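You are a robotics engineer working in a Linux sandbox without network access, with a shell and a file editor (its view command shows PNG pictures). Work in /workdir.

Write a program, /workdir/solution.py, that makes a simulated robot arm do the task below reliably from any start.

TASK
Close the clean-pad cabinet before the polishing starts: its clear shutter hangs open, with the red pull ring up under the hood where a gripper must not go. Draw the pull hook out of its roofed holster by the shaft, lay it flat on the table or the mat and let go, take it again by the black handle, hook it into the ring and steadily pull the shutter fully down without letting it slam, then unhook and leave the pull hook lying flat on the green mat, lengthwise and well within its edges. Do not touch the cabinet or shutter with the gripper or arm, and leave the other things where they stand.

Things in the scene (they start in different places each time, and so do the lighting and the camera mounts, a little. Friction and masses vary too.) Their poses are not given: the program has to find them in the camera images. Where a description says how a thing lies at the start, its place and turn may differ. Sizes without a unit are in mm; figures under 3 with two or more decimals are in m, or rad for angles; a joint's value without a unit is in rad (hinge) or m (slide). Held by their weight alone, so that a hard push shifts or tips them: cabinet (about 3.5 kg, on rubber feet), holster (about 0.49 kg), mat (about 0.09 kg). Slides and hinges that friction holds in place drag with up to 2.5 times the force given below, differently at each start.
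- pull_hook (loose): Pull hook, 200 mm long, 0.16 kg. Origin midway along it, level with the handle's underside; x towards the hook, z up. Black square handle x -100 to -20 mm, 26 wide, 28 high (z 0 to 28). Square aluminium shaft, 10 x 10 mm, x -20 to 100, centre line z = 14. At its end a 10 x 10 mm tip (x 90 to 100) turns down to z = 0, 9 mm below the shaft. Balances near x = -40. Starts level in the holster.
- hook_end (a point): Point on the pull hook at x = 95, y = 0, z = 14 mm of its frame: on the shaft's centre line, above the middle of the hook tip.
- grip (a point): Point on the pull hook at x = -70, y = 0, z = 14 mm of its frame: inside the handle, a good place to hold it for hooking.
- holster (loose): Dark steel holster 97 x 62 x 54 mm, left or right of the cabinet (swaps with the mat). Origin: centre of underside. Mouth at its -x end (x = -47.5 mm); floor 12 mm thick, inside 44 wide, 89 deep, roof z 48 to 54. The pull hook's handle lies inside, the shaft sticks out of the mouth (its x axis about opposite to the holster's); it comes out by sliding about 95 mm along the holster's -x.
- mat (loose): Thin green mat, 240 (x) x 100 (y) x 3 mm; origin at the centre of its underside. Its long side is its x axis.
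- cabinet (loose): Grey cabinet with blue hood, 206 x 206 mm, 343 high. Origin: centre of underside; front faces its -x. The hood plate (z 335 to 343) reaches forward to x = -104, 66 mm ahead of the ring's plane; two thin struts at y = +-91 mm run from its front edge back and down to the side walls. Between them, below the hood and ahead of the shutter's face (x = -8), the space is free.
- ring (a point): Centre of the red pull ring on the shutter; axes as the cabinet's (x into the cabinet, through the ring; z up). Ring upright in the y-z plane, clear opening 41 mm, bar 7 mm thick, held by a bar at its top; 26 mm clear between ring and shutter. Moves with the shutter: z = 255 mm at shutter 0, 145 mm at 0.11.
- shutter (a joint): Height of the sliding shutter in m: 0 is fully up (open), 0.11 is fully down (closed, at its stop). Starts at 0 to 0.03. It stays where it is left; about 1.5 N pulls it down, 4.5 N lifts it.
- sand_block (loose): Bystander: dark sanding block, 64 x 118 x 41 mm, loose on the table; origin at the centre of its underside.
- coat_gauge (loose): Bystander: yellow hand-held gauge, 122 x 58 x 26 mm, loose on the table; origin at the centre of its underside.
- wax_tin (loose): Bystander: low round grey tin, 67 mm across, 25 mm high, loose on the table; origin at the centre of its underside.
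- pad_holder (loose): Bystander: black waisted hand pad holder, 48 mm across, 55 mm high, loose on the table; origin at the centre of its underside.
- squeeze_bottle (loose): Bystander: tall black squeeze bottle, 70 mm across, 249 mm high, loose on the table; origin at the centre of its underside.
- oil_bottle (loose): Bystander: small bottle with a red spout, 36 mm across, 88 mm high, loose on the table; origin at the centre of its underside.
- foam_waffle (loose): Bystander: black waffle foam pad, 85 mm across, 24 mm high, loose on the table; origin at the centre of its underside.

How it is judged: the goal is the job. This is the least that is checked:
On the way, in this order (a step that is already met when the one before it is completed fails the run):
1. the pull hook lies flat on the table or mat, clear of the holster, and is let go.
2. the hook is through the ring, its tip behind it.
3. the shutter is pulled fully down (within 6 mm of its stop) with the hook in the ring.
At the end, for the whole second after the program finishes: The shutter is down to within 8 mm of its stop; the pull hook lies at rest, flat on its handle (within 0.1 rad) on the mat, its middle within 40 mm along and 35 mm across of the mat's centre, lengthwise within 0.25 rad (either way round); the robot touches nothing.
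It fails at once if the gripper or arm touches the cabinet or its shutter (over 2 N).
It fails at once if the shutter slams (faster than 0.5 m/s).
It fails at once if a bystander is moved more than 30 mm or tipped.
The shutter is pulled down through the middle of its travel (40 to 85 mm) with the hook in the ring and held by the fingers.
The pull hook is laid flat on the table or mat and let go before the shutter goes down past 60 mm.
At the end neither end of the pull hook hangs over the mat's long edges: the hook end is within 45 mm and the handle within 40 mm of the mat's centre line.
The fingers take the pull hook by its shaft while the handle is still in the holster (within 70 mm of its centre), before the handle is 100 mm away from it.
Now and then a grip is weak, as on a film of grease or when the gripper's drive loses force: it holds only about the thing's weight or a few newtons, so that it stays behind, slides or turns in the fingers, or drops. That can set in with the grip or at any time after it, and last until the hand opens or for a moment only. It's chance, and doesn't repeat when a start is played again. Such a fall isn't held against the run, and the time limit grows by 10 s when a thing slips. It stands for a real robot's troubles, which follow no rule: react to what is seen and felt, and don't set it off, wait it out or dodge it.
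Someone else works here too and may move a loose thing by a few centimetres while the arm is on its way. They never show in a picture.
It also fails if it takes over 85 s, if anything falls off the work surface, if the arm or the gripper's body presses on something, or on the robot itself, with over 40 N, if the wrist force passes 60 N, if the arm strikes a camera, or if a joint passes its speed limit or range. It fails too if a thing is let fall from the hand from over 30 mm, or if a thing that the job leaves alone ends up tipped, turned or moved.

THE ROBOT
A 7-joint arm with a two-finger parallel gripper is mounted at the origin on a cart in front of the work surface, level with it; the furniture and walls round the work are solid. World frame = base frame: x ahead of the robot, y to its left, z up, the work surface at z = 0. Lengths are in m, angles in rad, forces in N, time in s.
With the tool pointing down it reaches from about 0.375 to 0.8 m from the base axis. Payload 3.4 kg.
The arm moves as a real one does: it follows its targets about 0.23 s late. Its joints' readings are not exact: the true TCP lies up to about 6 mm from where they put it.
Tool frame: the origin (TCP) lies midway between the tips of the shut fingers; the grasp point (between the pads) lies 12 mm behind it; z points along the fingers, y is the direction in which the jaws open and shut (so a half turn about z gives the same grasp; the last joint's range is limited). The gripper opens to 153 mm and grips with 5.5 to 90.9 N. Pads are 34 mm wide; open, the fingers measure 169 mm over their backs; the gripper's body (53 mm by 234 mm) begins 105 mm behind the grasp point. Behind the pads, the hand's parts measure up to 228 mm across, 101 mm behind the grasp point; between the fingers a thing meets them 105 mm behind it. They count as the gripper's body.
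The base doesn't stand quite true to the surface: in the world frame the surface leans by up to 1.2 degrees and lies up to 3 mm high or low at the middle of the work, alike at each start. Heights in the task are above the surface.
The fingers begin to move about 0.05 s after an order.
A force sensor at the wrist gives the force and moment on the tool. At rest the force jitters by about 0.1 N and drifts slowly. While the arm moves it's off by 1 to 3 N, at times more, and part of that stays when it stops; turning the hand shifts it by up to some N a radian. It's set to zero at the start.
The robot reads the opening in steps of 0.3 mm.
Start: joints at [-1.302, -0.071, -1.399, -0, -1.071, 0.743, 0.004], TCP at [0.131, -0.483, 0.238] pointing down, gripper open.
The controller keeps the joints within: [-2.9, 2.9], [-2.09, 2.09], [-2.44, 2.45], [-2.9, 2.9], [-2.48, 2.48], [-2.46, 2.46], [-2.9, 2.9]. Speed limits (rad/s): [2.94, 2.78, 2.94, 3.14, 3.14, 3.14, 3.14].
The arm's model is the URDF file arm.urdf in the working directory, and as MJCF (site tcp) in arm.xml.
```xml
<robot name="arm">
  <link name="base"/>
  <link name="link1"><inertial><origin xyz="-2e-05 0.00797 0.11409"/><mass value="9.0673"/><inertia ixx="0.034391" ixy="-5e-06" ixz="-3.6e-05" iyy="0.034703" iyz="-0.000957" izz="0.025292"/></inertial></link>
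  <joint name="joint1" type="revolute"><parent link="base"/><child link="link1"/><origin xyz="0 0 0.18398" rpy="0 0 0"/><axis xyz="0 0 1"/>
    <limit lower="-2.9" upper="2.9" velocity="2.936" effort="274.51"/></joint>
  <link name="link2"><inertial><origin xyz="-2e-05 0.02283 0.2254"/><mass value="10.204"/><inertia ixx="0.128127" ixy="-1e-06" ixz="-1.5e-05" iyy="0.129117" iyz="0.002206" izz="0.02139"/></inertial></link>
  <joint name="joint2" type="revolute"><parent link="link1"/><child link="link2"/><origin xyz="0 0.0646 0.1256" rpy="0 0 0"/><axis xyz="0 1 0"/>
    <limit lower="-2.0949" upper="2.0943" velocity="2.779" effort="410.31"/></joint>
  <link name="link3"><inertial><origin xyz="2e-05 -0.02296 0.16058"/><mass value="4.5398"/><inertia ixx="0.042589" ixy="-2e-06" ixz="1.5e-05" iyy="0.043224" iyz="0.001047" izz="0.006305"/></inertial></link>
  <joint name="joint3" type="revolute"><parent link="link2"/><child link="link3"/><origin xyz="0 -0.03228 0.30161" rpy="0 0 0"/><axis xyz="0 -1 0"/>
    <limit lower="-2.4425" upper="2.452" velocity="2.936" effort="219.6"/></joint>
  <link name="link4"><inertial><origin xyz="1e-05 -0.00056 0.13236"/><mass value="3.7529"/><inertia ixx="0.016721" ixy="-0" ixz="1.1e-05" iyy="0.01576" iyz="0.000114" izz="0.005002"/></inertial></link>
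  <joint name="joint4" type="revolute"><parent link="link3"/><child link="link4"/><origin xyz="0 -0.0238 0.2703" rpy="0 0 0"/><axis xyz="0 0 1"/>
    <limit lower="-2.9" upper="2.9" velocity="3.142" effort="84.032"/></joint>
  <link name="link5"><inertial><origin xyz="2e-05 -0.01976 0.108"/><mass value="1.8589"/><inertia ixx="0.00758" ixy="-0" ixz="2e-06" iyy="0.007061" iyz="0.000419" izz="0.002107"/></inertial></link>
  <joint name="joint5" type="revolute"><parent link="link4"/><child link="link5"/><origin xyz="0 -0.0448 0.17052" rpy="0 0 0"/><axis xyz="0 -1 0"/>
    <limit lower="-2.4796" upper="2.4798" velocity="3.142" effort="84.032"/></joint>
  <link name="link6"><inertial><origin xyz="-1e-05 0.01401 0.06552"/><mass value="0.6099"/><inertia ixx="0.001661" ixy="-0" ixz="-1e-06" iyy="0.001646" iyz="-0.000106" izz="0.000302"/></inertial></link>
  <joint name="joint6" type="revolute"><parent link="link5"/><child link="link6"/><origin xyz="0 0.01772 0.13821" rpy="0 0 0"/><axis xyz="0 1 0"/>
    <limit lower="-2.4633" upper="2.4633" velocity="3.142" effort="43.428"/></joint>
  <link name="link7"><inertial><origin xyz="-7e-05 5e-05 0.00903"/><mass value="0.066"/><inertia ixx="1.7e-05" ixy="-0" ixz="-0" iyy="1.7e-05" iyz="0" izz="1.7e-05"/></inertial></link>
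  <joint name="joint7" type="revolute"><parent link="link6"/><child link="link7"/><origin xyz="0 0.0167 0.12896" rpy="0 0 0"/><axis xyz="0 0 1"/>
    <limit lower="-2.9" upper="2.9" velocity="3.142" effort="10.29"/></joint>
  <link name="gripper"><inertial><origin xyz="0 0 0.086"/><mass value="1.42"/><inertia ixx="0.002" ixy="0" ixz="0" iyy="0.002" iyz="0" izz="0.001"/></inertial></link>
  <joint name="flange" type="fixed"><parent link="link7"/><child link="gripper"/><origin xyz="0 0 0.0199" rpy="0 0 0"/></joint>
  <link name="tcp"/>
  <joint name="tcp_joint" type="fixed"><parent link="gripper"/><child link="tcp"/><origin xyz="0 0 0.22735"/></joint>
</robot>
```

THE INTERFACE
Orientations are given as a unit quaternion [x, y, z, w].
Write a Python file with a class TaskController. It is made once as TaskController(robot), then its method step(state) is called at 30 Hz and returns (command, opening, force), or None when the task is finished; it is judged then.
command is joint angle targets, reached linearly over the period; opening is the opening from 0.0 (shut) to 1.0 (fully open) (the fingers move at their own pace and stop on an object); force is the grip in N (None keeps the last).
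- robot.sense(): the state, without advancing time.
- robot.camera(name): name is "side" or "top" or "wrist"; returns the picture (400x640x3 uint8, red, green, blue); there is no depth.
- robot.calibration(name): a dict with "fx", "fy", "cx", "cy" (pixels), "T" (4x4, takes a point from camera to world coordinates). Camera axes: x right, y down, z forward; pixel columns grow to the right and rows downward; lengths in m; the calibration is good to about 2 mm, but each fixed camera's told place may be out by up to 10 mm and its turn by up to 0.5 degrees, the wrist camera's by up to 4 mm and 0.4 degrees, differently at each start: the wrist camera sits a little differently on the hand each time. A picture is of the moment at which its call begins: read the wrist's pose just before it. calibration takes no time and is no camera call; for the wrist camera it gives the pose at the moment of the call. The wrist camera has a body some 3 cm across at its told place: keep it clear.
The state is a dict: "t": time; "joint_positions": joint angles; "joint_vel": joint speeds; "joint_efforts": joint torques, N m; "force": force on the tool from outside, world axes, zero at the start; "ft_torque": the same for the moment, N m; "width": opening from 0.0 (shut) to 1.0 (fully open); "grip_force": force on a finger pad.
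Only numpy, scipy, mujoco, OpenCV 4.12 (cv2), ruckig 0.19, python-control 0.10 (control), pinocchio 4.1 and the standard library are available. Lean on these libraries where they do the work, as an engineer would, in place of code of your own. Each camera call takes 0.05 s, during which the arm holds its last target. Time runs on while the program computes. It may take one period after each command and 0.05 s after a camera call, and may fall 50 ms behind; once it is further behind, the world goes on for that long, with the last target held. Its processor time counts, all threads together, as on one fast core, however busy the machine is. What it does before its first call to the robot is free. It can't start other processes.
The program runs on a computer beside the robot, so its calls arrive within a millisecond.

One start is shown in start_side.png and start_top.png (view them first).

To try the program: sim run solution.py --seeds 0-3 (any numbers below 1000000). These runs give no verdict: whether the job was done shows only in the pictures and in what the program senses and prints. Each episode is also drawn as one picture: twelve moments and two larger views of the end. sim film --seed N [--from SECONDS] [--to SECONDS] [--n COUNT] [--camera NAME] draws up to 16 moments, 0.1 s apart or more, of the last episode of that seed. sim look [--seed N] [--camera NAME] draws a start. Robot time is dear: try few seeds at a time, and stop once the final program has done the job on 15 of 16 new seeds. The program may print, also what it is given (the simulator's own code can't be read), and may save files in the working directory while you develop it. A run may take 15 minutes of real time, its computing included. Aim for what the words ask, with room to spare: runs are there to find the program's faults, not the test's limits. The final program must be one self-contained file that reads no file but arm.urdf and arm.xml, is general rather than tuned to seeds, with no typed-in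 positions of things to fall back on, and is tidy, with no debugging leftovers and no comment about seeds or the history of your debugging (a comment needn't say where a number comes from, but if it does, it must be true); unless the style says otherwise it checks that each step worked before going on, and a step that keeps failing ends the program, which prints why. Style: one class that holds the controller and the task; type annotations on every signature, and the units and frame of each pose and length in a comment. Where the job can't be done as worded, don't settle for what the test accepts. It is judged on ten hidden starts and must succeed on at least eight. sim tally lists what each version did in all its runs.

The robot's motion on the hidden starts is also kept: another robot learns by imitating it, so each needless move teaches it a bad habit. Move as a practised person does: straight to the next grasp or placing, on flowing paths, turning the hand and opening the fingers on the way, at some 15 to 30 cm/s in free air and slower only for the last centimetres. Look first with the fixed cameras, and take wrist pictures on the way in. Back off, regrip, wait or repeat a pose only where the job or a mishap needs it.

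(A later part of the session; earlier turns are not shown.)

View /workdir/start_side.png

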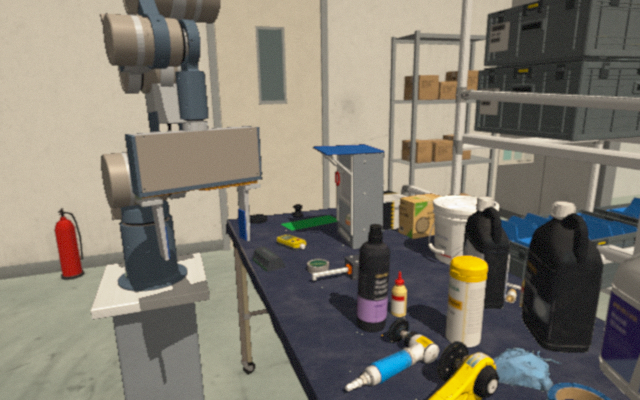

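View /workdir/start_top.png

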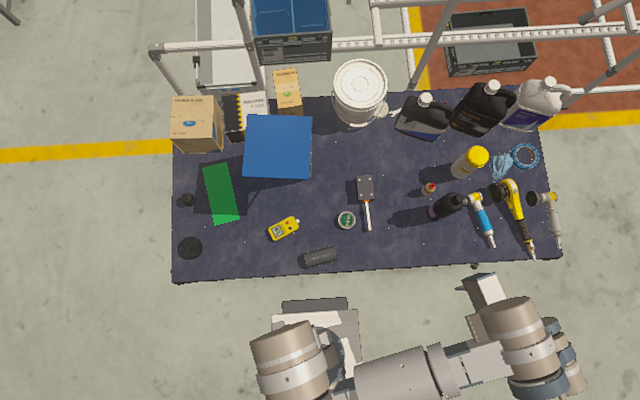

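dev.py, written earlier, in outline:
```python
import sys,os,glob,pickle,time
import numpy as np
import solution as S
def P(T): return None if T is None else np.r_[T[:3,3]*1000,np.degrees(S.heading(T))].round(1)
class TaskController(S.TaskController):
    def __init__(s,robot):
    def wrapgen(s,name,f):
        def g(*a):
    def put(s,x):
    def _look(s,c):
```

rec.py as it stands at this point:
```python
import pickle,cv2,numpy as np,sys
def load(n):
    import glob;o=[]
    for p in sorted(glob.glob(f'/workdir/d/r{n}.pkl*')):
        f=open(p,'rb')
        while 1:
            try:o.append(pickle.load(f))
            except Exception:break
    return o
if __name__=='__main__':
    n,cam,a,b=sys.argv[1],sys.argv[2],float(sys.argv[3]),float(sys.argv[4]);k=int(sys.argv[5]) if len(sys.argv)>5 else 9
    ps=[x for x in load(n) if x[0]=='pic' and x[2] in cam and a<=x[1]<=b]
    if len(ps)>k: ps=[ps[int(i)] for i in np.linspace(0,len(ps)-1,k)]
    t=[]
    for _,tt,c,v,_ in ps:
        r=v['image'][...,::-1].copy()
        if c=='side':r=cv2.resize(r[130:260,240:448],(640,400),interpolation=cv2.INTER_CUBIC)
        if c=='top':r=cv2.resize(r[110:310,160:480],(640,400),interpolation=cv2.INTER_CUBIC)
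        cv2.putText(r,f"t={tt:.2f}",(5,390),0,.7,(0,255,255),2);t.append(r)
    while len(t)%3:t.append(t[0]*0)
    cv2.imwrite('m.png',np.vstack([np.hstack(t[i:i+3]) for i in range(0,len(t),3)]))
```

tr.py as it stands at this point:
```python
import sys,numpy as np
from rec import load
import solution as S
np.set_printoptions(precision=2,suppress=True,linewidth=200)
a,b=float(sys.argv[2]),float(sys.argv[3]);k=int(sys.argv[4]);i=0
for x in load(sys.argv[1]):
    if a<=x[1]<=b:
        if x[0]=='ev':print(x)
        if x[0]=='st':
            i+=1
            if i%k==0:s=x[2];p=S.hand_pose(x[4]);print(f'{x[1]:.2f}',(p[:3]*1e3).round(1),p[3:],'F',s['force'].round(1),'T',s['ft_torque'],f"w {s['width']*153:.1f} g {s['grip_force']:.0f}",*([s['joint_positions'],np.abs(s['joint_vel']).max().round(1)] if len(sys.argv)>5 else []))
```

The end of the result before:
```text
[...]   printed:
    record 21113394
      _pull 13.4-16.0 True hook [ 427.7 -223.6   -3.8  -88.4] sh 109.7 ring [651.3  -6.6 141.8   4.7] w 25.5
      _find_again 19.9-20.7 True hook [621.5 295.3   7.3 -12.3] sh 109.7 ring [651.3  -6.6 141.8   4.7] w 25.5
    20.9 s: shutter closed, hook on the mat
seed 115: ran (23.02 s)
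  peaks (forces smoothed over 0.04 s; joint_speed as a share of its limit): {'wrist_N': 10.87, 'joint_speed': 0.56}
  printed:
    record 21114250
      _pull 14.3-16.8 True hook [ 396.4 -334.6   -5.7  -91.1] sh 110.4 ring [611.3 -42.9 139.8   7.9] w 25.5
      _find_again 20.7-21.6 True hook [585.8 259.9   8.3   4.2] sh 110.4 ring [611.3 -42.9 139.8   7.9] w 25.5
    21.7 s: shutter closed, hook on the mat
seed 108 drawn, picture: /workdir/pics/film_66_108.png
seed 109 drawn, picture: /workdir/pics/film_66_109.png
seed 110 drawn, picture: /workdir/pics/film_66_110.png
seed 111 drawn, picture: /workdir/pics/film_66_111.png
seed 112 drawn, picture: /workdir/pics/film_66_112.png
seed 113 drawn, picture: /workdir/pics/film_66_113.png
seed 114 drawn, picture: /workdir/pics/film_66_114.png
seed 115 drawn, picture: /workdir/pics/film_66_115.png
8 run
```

```bash
cd /workdir; cat > inj.py <<'E'
import sys
sys.path.insert(0,'/workdir')
import dev,numpy as np
class Base(dev.TaskController):
    EV,DELAY,DUR,MODE='_pull',.8,99,'weak'
    def __init__(s,r): s.t0=None;s.done=False;s.w=None;super().__init__(r)
    def put(s,x):
        if x[0]=='ev' and x[2]==s.EV and s.t0 is None and s.EV!='grip1': s.t0=x[1]+s.DELAY
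        super().put(x)
    def step(s,st):
        if s.EV=='grip1' and s.t0 is None and s.held is not None: s.t0=st['t']+s.DELAY
        on=s.t0 is not None and s.t0<st['t']<s.t0+s.DUR and not s.done
        if on:
            if s.w is None: s.w=st['width'];print(f"  INJECT {s.MODE} at {st['t']:.1f}")
            st=dict(st,grip_force=75.)
            if s.MODE=='gap' and s.DUR>50: st['width']=s.w
        o=super().step(st)
        if on and o is not None:
            if o[1]>0: s.done=True;return o
            return (o[0],0.,5.5) if s.MODE=='weak' else (o[0],s.w+.0012/.153,5.5)
        return o
E
mk(){ printf "import sys\nsys.path.insert(0,'/workdir')\nimport inj\nclass TaskController(inj.Base):\n    EV,DELAY,DUR,MODE=$2\n" > i$1.py; }
mk A "'grip1',0,99,'weak'"; mk B "'grip1',.7,.35,'gap'"; mk D "'_pull',.8,99,'weak'"; mk E "'_pull',1.0,.25,'weak'"
for k in A B D E; do sim run i$k.py --seeds 114-114 > o$k.txt & sleep 1; done; wait; cat oA.txt oB.txt oD.txt oE.txt
```

View /workdir/pics/film_57_102.png

```text
seed 114: ran (22.47 s)
  peaks (forces smoothed over 0.04 s; joint_speed as a share of its limit): {'wrist_N': 7.96, 'joint_speed': 0.55}
  printed:
    record 21331831
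      INJECT weak at 4.0
      _pull 13.6-16.2 True hook [ 425.1 -223.9   -6.   -87.1] sh 109.9 ring [650.9  -7.1 138.7   4.7] w 25.5
      _find_again 20.1-21.0 True hook [621.2 295.2   7.5 -12.3] sh 109.9 ring [650.9  -7.1 138.7   4.7] w 25.5
    21.2 s: shutter closed, hook on the mat
seed 114 drawn, picture: /workdir/pics/film_67_114.png
1 run
seed 114: ran (27.78 s)
  peaks (forces smoothed over 0.04 s; joint_speed as a share of its limit): {'wrist_N': 24.09, 'joint_speed': 0.55}
  printed:
    record 21332266
      INJECT gap at 4.7
    5.0 s: the hook slid by -13 mm
      _draw_and_lay 0.1-5.7 False hook [ 472.7 -237.9    8.1 -178.8] sh 2.2 ring [638.6  -9.4 252.8   4.6] w 9.7
      _find_again 5.7-6.5 True hook [ 489.7 -249.3    2.  -170.4] sh 2.2 ring [638.6  -9.4 252.8   4.6] w 9.7
      _pull 18.5-21.5 True hook [ 427.9 -247.    -4.1  -93.7] sh 109.4 ring [651.2  -7.1 141.9   4.7] w 25.5
      _find_again 25.5-26.3 True hook [621.9 293.9   7.5 -12. ] sh 109.4 ring [651.2  -7.1 141.9   4.7] w 25.5
    26.5 s: shutter closed, hook on the mat
seed 114 drawn, picture: /workdir/pics/film_68_114.png
1 run
seed 114: ran (36.35 s)
  peaks (forces smoothed over 0.04 s; joint_speed as a share of its limit): {'wrist_N': 19.13, 'joint_speed': 0.55}
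  printed:
    record 21333264
      INJECT weak at 14.5
    15.1 s: the shutter stayed at 17 mm
      _pull 13.7-15.1 False hook [ 425.1 -223.8   -6.5  -86.9] sh 17.5 ring [650.8  -7.1 231.1   4.7] w 25.5
      _find_again 19.2-21.1 True hook [623.9 293.5   8.1 -11.7] sh 17.5 ring [650.8  -7.1 231.1   4.7] w 25.5
      _pull 27.6-30.0 True hook [623.6 294.5   6.8 -12.3] sh 109.7 ring [650.4  -7.4 140.2   4.7] w 25.5
      _find_again 34.0-34.9 True hook [621.8 296.    7.5 -12.3] sh 109.7 ring [650.4  -7.4 140.2   4.7] w 25.5
    35.0 s: shutter closed, hook on the mat
seed 114 drawn, picture: /workdir/pics/film_69_114.png
1 run
seed 114: ran (26.52 s)
  peaks (forces smoothed over 0.04 s; joint_speed as a share of its limit): {'wrist_N': 15.15, 'joint_speed': 0.55}
  printed:
    record 21334331
    10.1 s: the hook has left the fingers
      _hook_in 9.6-10.1 False hook [ 425.1 -223.8   -6.5  -86.9] sh 2.2 ring [650.7  -5.5 252.8   4.7] w 25.5
      _lay_on_mat 10.1-10.3 False hook [ 425.1 -223.8   -6.5  -86.9] sh 2.2 ring [650.7  -5.5 252.8   4.7] w 25.5
      _find_again 10.3-11.1 True hook [ 423.1 -223.5   -4.3  -86.8] sh 2.2 ring [650.7  -5.5 252.8   4.7] w 25.5
      INJECT weak at 18.0
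      _pull 17.0-20.2 True hook [ 423.2 -223.4   -4.6  -86.8] sh 108.2 ring [650.9  -7.1 141.7   4.7] w 25.5
      _find_again 24.2-25.1 True hook [622.4 294.4   6.7 -12. ] sh 108.2 ring [650.9  -7.1 141.7   4.7] w 25.5
    25.2 s: shutter closed, hook on the mat
seed 114 drawn, picture: /workdir/pics/film_70_114.png
1 run
```

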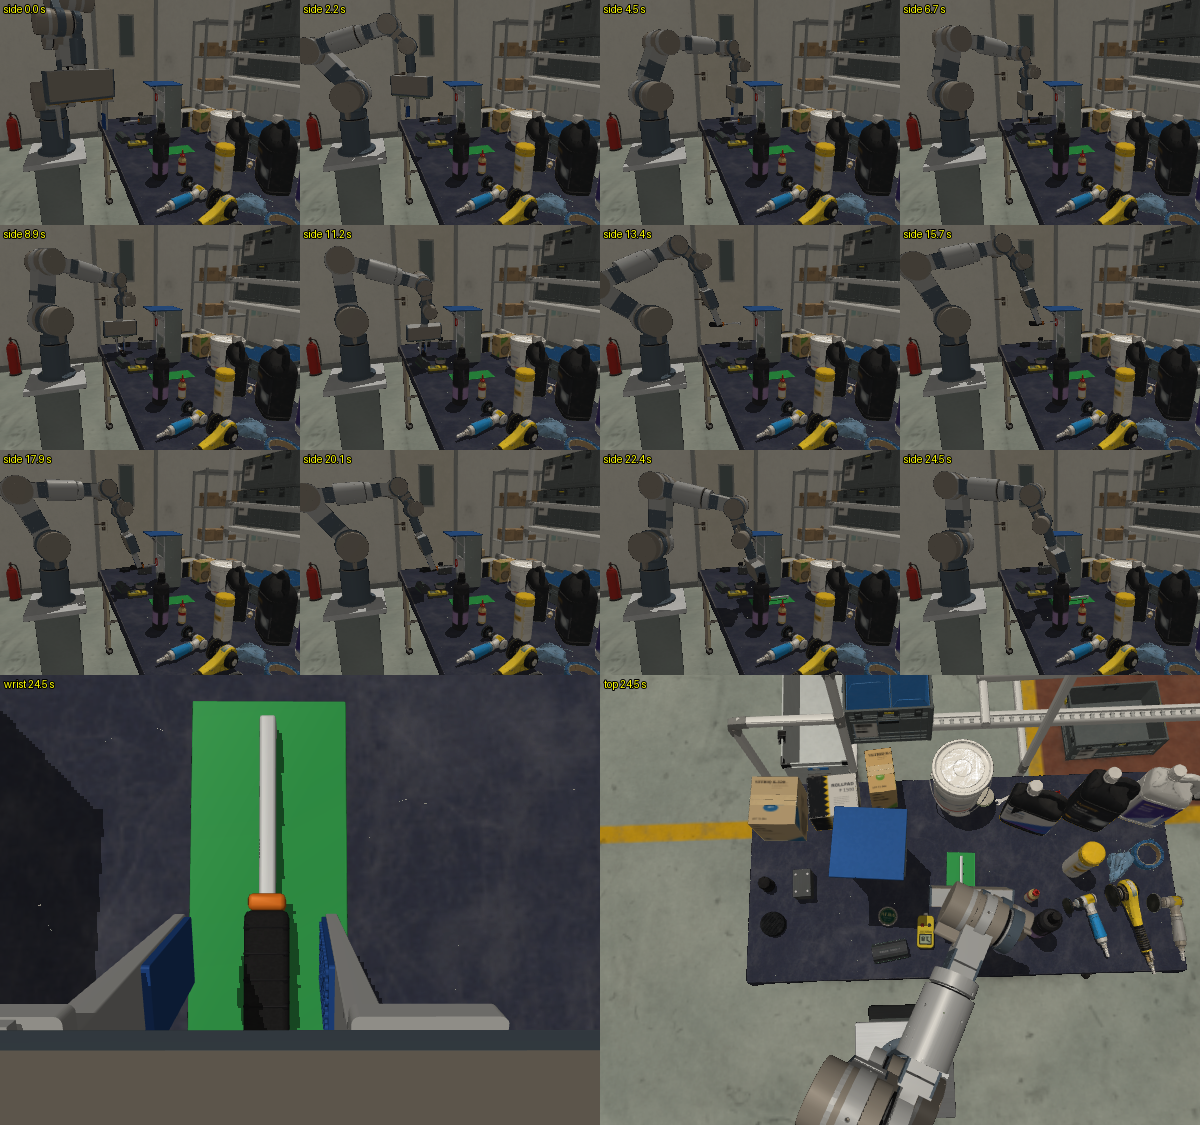

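```bash
cd /workdir; mk(){ printf "import sys\nsys.path.insert(0,'/workdir')\nimport inj\nclass TaskController(inj.Base):\n    EV,DELAY,DUR,MODE=$2\n" > i$1.py; }
mk C "'_hook_in',1.9,.4,'gap'"; mk F "'_pull',1.0,.4,'gap'"; mk G "'_lay_on_mat',.7,.4,'gap'"; mk H "'_hook_in',.9,.4,'gap'"
for k in C F G H; do sim run i$k.py --seeds 114-114 > o$k.txt & sleep 1; done; wait; cat oC.txt oF.txt oG.txt oH.txt; python3 tr.py 21334331 9.3 10.6 2;  python3 tr.py 21332266 4.5 6 2
```

```text
seed 114: ran (28.27 s)
  peaks (forces smoothed over 0.04 s; joint_speed as a share of its limit): {'wrist_N': 15.15, 'joint_speed': 0.55}
  printed:
    record 21525454
      INJECT gap at 11.5
    12.1 s: the hook is not held as it should be in front of the ring
      _hook_in 9.6-12.1 False hook [ 425.1 -223.8   -6.5  -86.9] sh 2.2 ring [650.7  -5.5 252.8   4.7] w 25.5
      _lay_on_mat 12.1-12.4 False hook [ 425.1 -223.8   -6.5  -86.9] sh 2.2 ring [650.7  -5.5 252.8   4.7] w 25.5
      _find_again 12.4-12.4 True hook [436.9  -2.4   9.5 -41.9] sh 2.2 ring [650.7  -5.5 252.8   4.7] w 25.5
      _pull 19.6-22.4 True hook [436.3  -0.9  11.8 -41.7] sh 109.7 ring [651.4  -7.2 138.8   4.7] w 27.3
      _find_again 26.0-26.8 True hook [621.  293.8   7.2 -11.6] sh 109.7 ring [651.4  -7.2 138.8   4.7] w 27.3
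    27.0 s: shutter closed, hook on the mat
seed 114 drawn, picture: /workdir/pics/film_71_114.png
1 run
seed 114: ran (18.87 s)
  peaks (forces smoothed over 0.04 s; joint_speed as a share of its limit): {'wrist_N': 6.83, 'joint_speed': 0.55}
  printed:
    record 21526299
      INJECT gap at 14.7
    15.3 s: the shutter stayed at 46 mm
      _pull 13.6-15.3 False hook [ 425.1 -224.    -6.   -87.2] sh 46.0 ring [651.   -7.1 202.5   4.7] w 25.5
      _unhook 15.3-15.3 False hook [ 425.1 -224.    -6.   -87.2] sh 46.0 ring [651.   -7.1 202.5   4.7] w 25.5
      _lay_on_mat 15.3-15.5 False hook [ 425.1 -224.    -6.   -87.2] sh 46.0 ring [651.   -7.1 202.5   4.7] w 25.5
    17.6 s: giving up: the hook is lost from sight
seed 114 drawn, picture: /workdir/pics/film_72_114.png
1 run
seed 114: ran (25.82 s)
  peaks (forces smoothed over 0.04 s; joint_speed as a share of its limit): {'wrist_N': 15.15, 'joint_speed': 0.55}
  printed:
    record 21527530
    10.1 s: the hook has left the fingers
      _hook_in 9.6-10.1 False hook [ 425.1 -223.8   -6.5  -86.9] sh 2.2 ring [650.7  -5.5 252.8   4.7] w 25.5
      _lay_on_mat 10.1-10.3 False hook [ 425.1 -223.8   -6.5  -86.9] sh 2.2 ring [650.7  -5.5 252.8   4.7] w 25.5
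      INJECT gap at 10.8
      _find_again 10.3-11.1 True hook [ 422.8 -222.9   -4.3  -86.9] sh 2.2 ring [650.7  -5.5 252.8   4.7] w 25.5
      _pull 17.0-19.6 True hook [ 422.8 -222.9   -4.8  -86.8] sh 109.7 ring [651.1  -7.1 139.9   4.7] w 25.5
      _find_again 23.5-24.4 True hook [621.3 294.8   7.7 -12. ] sh 109.7 ring [651.1  -7.1 139.9   4.7] w 25.5
    24.5 s: shutter closed, hook on the mat
seed 114 drawn, picture: /workdir/pics/film_73_114.png
1 run
seed 114: ran (26.0 s)
  peaks (forces smoothed over 0.04 s; joint_speed as a share of its limit): {'wrist_N': 15.15, 'joint_speed': 0.55}
  printed:
    record 21528105
      INJECT gap at 10.5
    11.0 s: the hook has left the fingers
      _hook_in 9.6-11.0 False hook [ 425.1 -223.8   -6.5  -86.9] sh 2.2 ring [650.7  -5.5 252.8   4.7] w 25.5
      _lay_on_mat 11.0-11.2 False hook [ 425.1 -223.8   -6.5  -86.9] sh 2.2 ring [650.7  -5.5 252.8   4.7] w 25.5
      _find_again 11.2-11.3 True hook [ 443.9 -188.2   -3.   -65.1] sh 2.2 ring [650.7  -5.5 252.8   4.7] w 25.5
      _pull 17.2-19.9 True hook [ 444.5 -187.3   -3.1  -65. ] sh 109.9 ring [650.9  -6.9 141.1   4.7] w 25.5
      _find_again 23.7-24.6 True hook [622.2 294.8   7.2 -12. ] sh 109.9 ring [650.9  -6.9 141.1   4.7] w 25.5
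    24.7 s: shutter closed, hook on the mat
seed 114 drawn, picture: /workdir/pics/film_74_114.png
1 run
9.35 [ 422.9 -183.     5.6] [-1.52 -0.35 -0.  ] F [0.  0.3 0.1] T [ 0.46  0.02 -0.01] w 57.2 g 0
9.42 [ 423.2 -183.     5.5] [-1.52 -0.35  0.  ] F [-0.2  0.1  0.2] T [ 0.48  0.03 -0.  ] w 47.5 g 0
9.48 [ 423.4 -182.9    5.4] [-1.52 -0.35  0.  ] F [-0.1  0.2  0.4] T [ 0.48  0.01 -0.01] w 34.0 g 0
('ev', 9.55, '_hook_in')
9.55 [ 423.3 -183.     5.4] [-1.52 -0.35  0.  ] F [-1.   2.1  5.3] T [ 0.5   0.13 -0.04] w 25.5 g 75
9.67 [ 423.3 -183.     5.4] [-1.52 -0.35  0.  ] F [-1.3  1.7  6.7] T [ 0.35  0.2  -0.07] w 25.5 g 75
9.73 [ 423.3 -182.9    5.3] [-1.52 -0.35  0.  ] F [0.1 0.3 0.7] T [ 0.47 -0.15  0.05] w 25.8 g 32
9.80 [ 423.2 -183.     5.5] [-1.52 -0.35  0.  ] F [ 0.9  0.2 -1.3] T [ 0.56 -0.16  0.06] w 26.1 g 6
9.87 [ 422.  -183.1    6.9] [-1.52 -0.35 -0.  ] F [ 0.3  0.2 -1.5] T [ 0.53 -0.13  0.05] w 26.1 g 6
9.98 [ 420.7 -182.8   15.1] [-1.51 -0.35 -0.01] F [-0.5  0.8 -1.5] T [ 0.51  0.1  -0.04] w 26.1 g 6
10.05 [ 420.7 -182.6   23.4] [-1.51 -0.35 -0.01] F [-0.3  0.4 -1.7] T [ 0.53  0.13 -0.05] w 25.8 g 6
('ev', 10.1167, '_lay_on_mat')
('ev', 10.1167, '_release')
10.12 [ 421.3 -182.7   35. ] [-1.51 -0.35 -0.01] F [-0.2  0.1 -0.3] T [ 0.52  0.03 -0.03] w 12.0 g 0
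10.18 [ 422.8 -182.7   48.4] [-1.51 -0.35 -0.  ] F [-2.2  0.3  2.5] T [ 0.42  0.14 -0.04] w 5.0 g 0
10.25 [ 427.6 -182.8   56.1] [-1.52 -0.35  0.01] F [0.9 0.1 3.8] T [ 0.33 -0.1   0.04] w 14.7 g 0
10.32 [ 428.4 -182.6   52.7] [-1.52 -0.35  0.01] F [1.1 0.4 1.5] T [ 0.43 -0.09  0.04] w 28.4 g 0
('ev', 10.35, '_find_again')
10.38 [ 424.5 -182.3   44.3] [-1.52 -0.35  0.  ] F [ 0.7  0.1 -1.2] T [ 0.5 -0.  -0. ] w 42.8 g 0
10.45 [ 420.  -182.2   37.1] [-1.51 -0.35 -0.01] F [-0.4 -0.2 -2. ] T [ 0.51  0.06 -0.01] w 53.9 g 0
10.52 [ 417.8 -182.3   33.5] [-1.51 -0.35 -0.01] F [-1.2  0.  -1.4] T [ 0.53  0.06 -0.02] w 56.9 g 0
10.58 [ 418.  -182.5   33.4] [-1.51 -0.35 -0.01] F [-0.9 -0.2 -0.4] T [ 0.5   0.02 -0.02] w 57.5 g 0
4.55 [ 500.2 -236.5   17.4] [-3.12  0.25 -0.  ] F [-3.7 -2.8 -1.5] T [0.06 0.17 0.13] w 10.0 g 23
4.62 [ 491.6 -236.8   17.4] [-3.12  0.25 -0.  ] F [-3.9 -3.4 -1. ] T [0.06 0.21 0.12] w 10.0 g 23
4.73 [ 476.5 -237.1   17.3] [-3.12  0.25 -0.  ] F [-4.8 -2.8 -1. ] T [0.06 0.21 0.12] w 10.0 g 75
4.80 [ 468.6 -237.3   17.4] [-3.12  0.25 -0.  ] F [-4.  -2.4 -0.1] T [0.05 0.21 0.13] w 10.8 g 75
4.87 [ 460.2 -237.7   17.6] [-3.12  0.25  0.  ] F [-4.1 -3.2  0.1] T [0.05 0.23 0.12] w 11.1 g 75
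('ev', 4.95, '_set_down')
4.98 [ 444.6 -237.8   17.5] [-3.12  0.25  0.  ] F [-4.3 -2.7 -0.2] T [0.05 0.28 0.14] w 11.1 g 0
5.05 [ 438.2 -237.8   17.1] [-3.12  0.25 -0.  ] F [-7.3 -2.8 -0.4] T [0.06 0.47 0.13] w 10.3 g 0
5.12 [ 438.4 -237.6   17.1] [-3.12  0.25 -0.  ] F [-8.7 -3.2  7.9] T [0.01 0.71 0.11] w 4.4 g 85
5.18 [ 442.4 -237.8   17.8] [-3.12  0.25 -0.  ] F [-5.3 -2.5  2.1] T [0.08 0.4  0.15] w 6.5 g 14
5.25 [ 444.7 -238.2   18.1] [-3.12  0.25 -0.  ] F [-3.9 -3.  -0.6] T [0.03 0.25 0.14] w 6.5 g 12
5.32 [ 444.  -238.2   17.7] [-3.12  0.25 -0.  ] F [-2.5 -2.3  6.1] T [ 0.15 -0.6   0.14] w 6.5 g 15
5.38 [ 443.8 -238.4   17.4] [-3.12  0.25  0.  ] F [-2.4 -1.4 15.7] T [ 0.39 -1.16  0.19] w 6.7 g 18
5.45 [ 443.9 -238.4   17.3] [-3.12  0.25  0.  ] F [-4.4 -1.6 19.8] T [ 0.37 -0.83  0.17] w 6.7 g 20
('ev', 5.5167, '_release')
5.52 [ 444.  -238.5   17.5] [-3.12  0.25  0.  ] F [-5.8 -1.4 10.5] T [ 0.4  -0.03  0.2 ] w 6.7 g 17
5.58 [ 444.3 -238.7   18.3] [-3.12  0.25  0.  ] F [-8.6 -1.2 20.7] T [0.32 0.03 0.17] w 3.5 g 11
5.65 [ 444.5 -238.9   18.8] [-3.12  0.25  0.  ] F [-6.5 -2.9  5.7] T [-0.03  0.39  0.09] w 13.2 g 3
('ev', 5.6833, '_find_again')
5.72 [ 444.4 -238.8   18.8] [-3.12  0.25  0.  ] F [-4.7 -1.7  3.9] T [0.2  0.02 0.16] w 26.7 g 2
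5.78 [ 444.4 -238.7   18.8] [-3.12  0.25  0.  ] F [-3.8 -2.   2.8] T [ 0.16 -0.12  0.18] w 41.3 g 1
5.85 [ 444.3 -238.5   18.7] [-3.12  0.25  0.  ] F [-3.4 -2.2  2.5] T [ 0.15 -0.23  0.18] w 53.4 g 1
5.92 [ 443.8 -238.    18.8] [-3.12  0.25 -0.  ] F [-3.  -2.7  1.9] T [ 0.09 -0.23  0.2 ] w 56.9 g 1
5.98 [ 442.7 -237.4   19.6] [-3.12  0.25 -0.  ] F [-4.6 -3.  -0.9] T [0.05 0.25 0.14] w 57.8 g 0
```

View /workdir/pics/film_71_114.png

View /workdir/pics/film_72_114.png

```bash
cd /workdir; python3 rec.py 21525454 wrist,side 12.3 19.5 12
```

View /workdir/m.png

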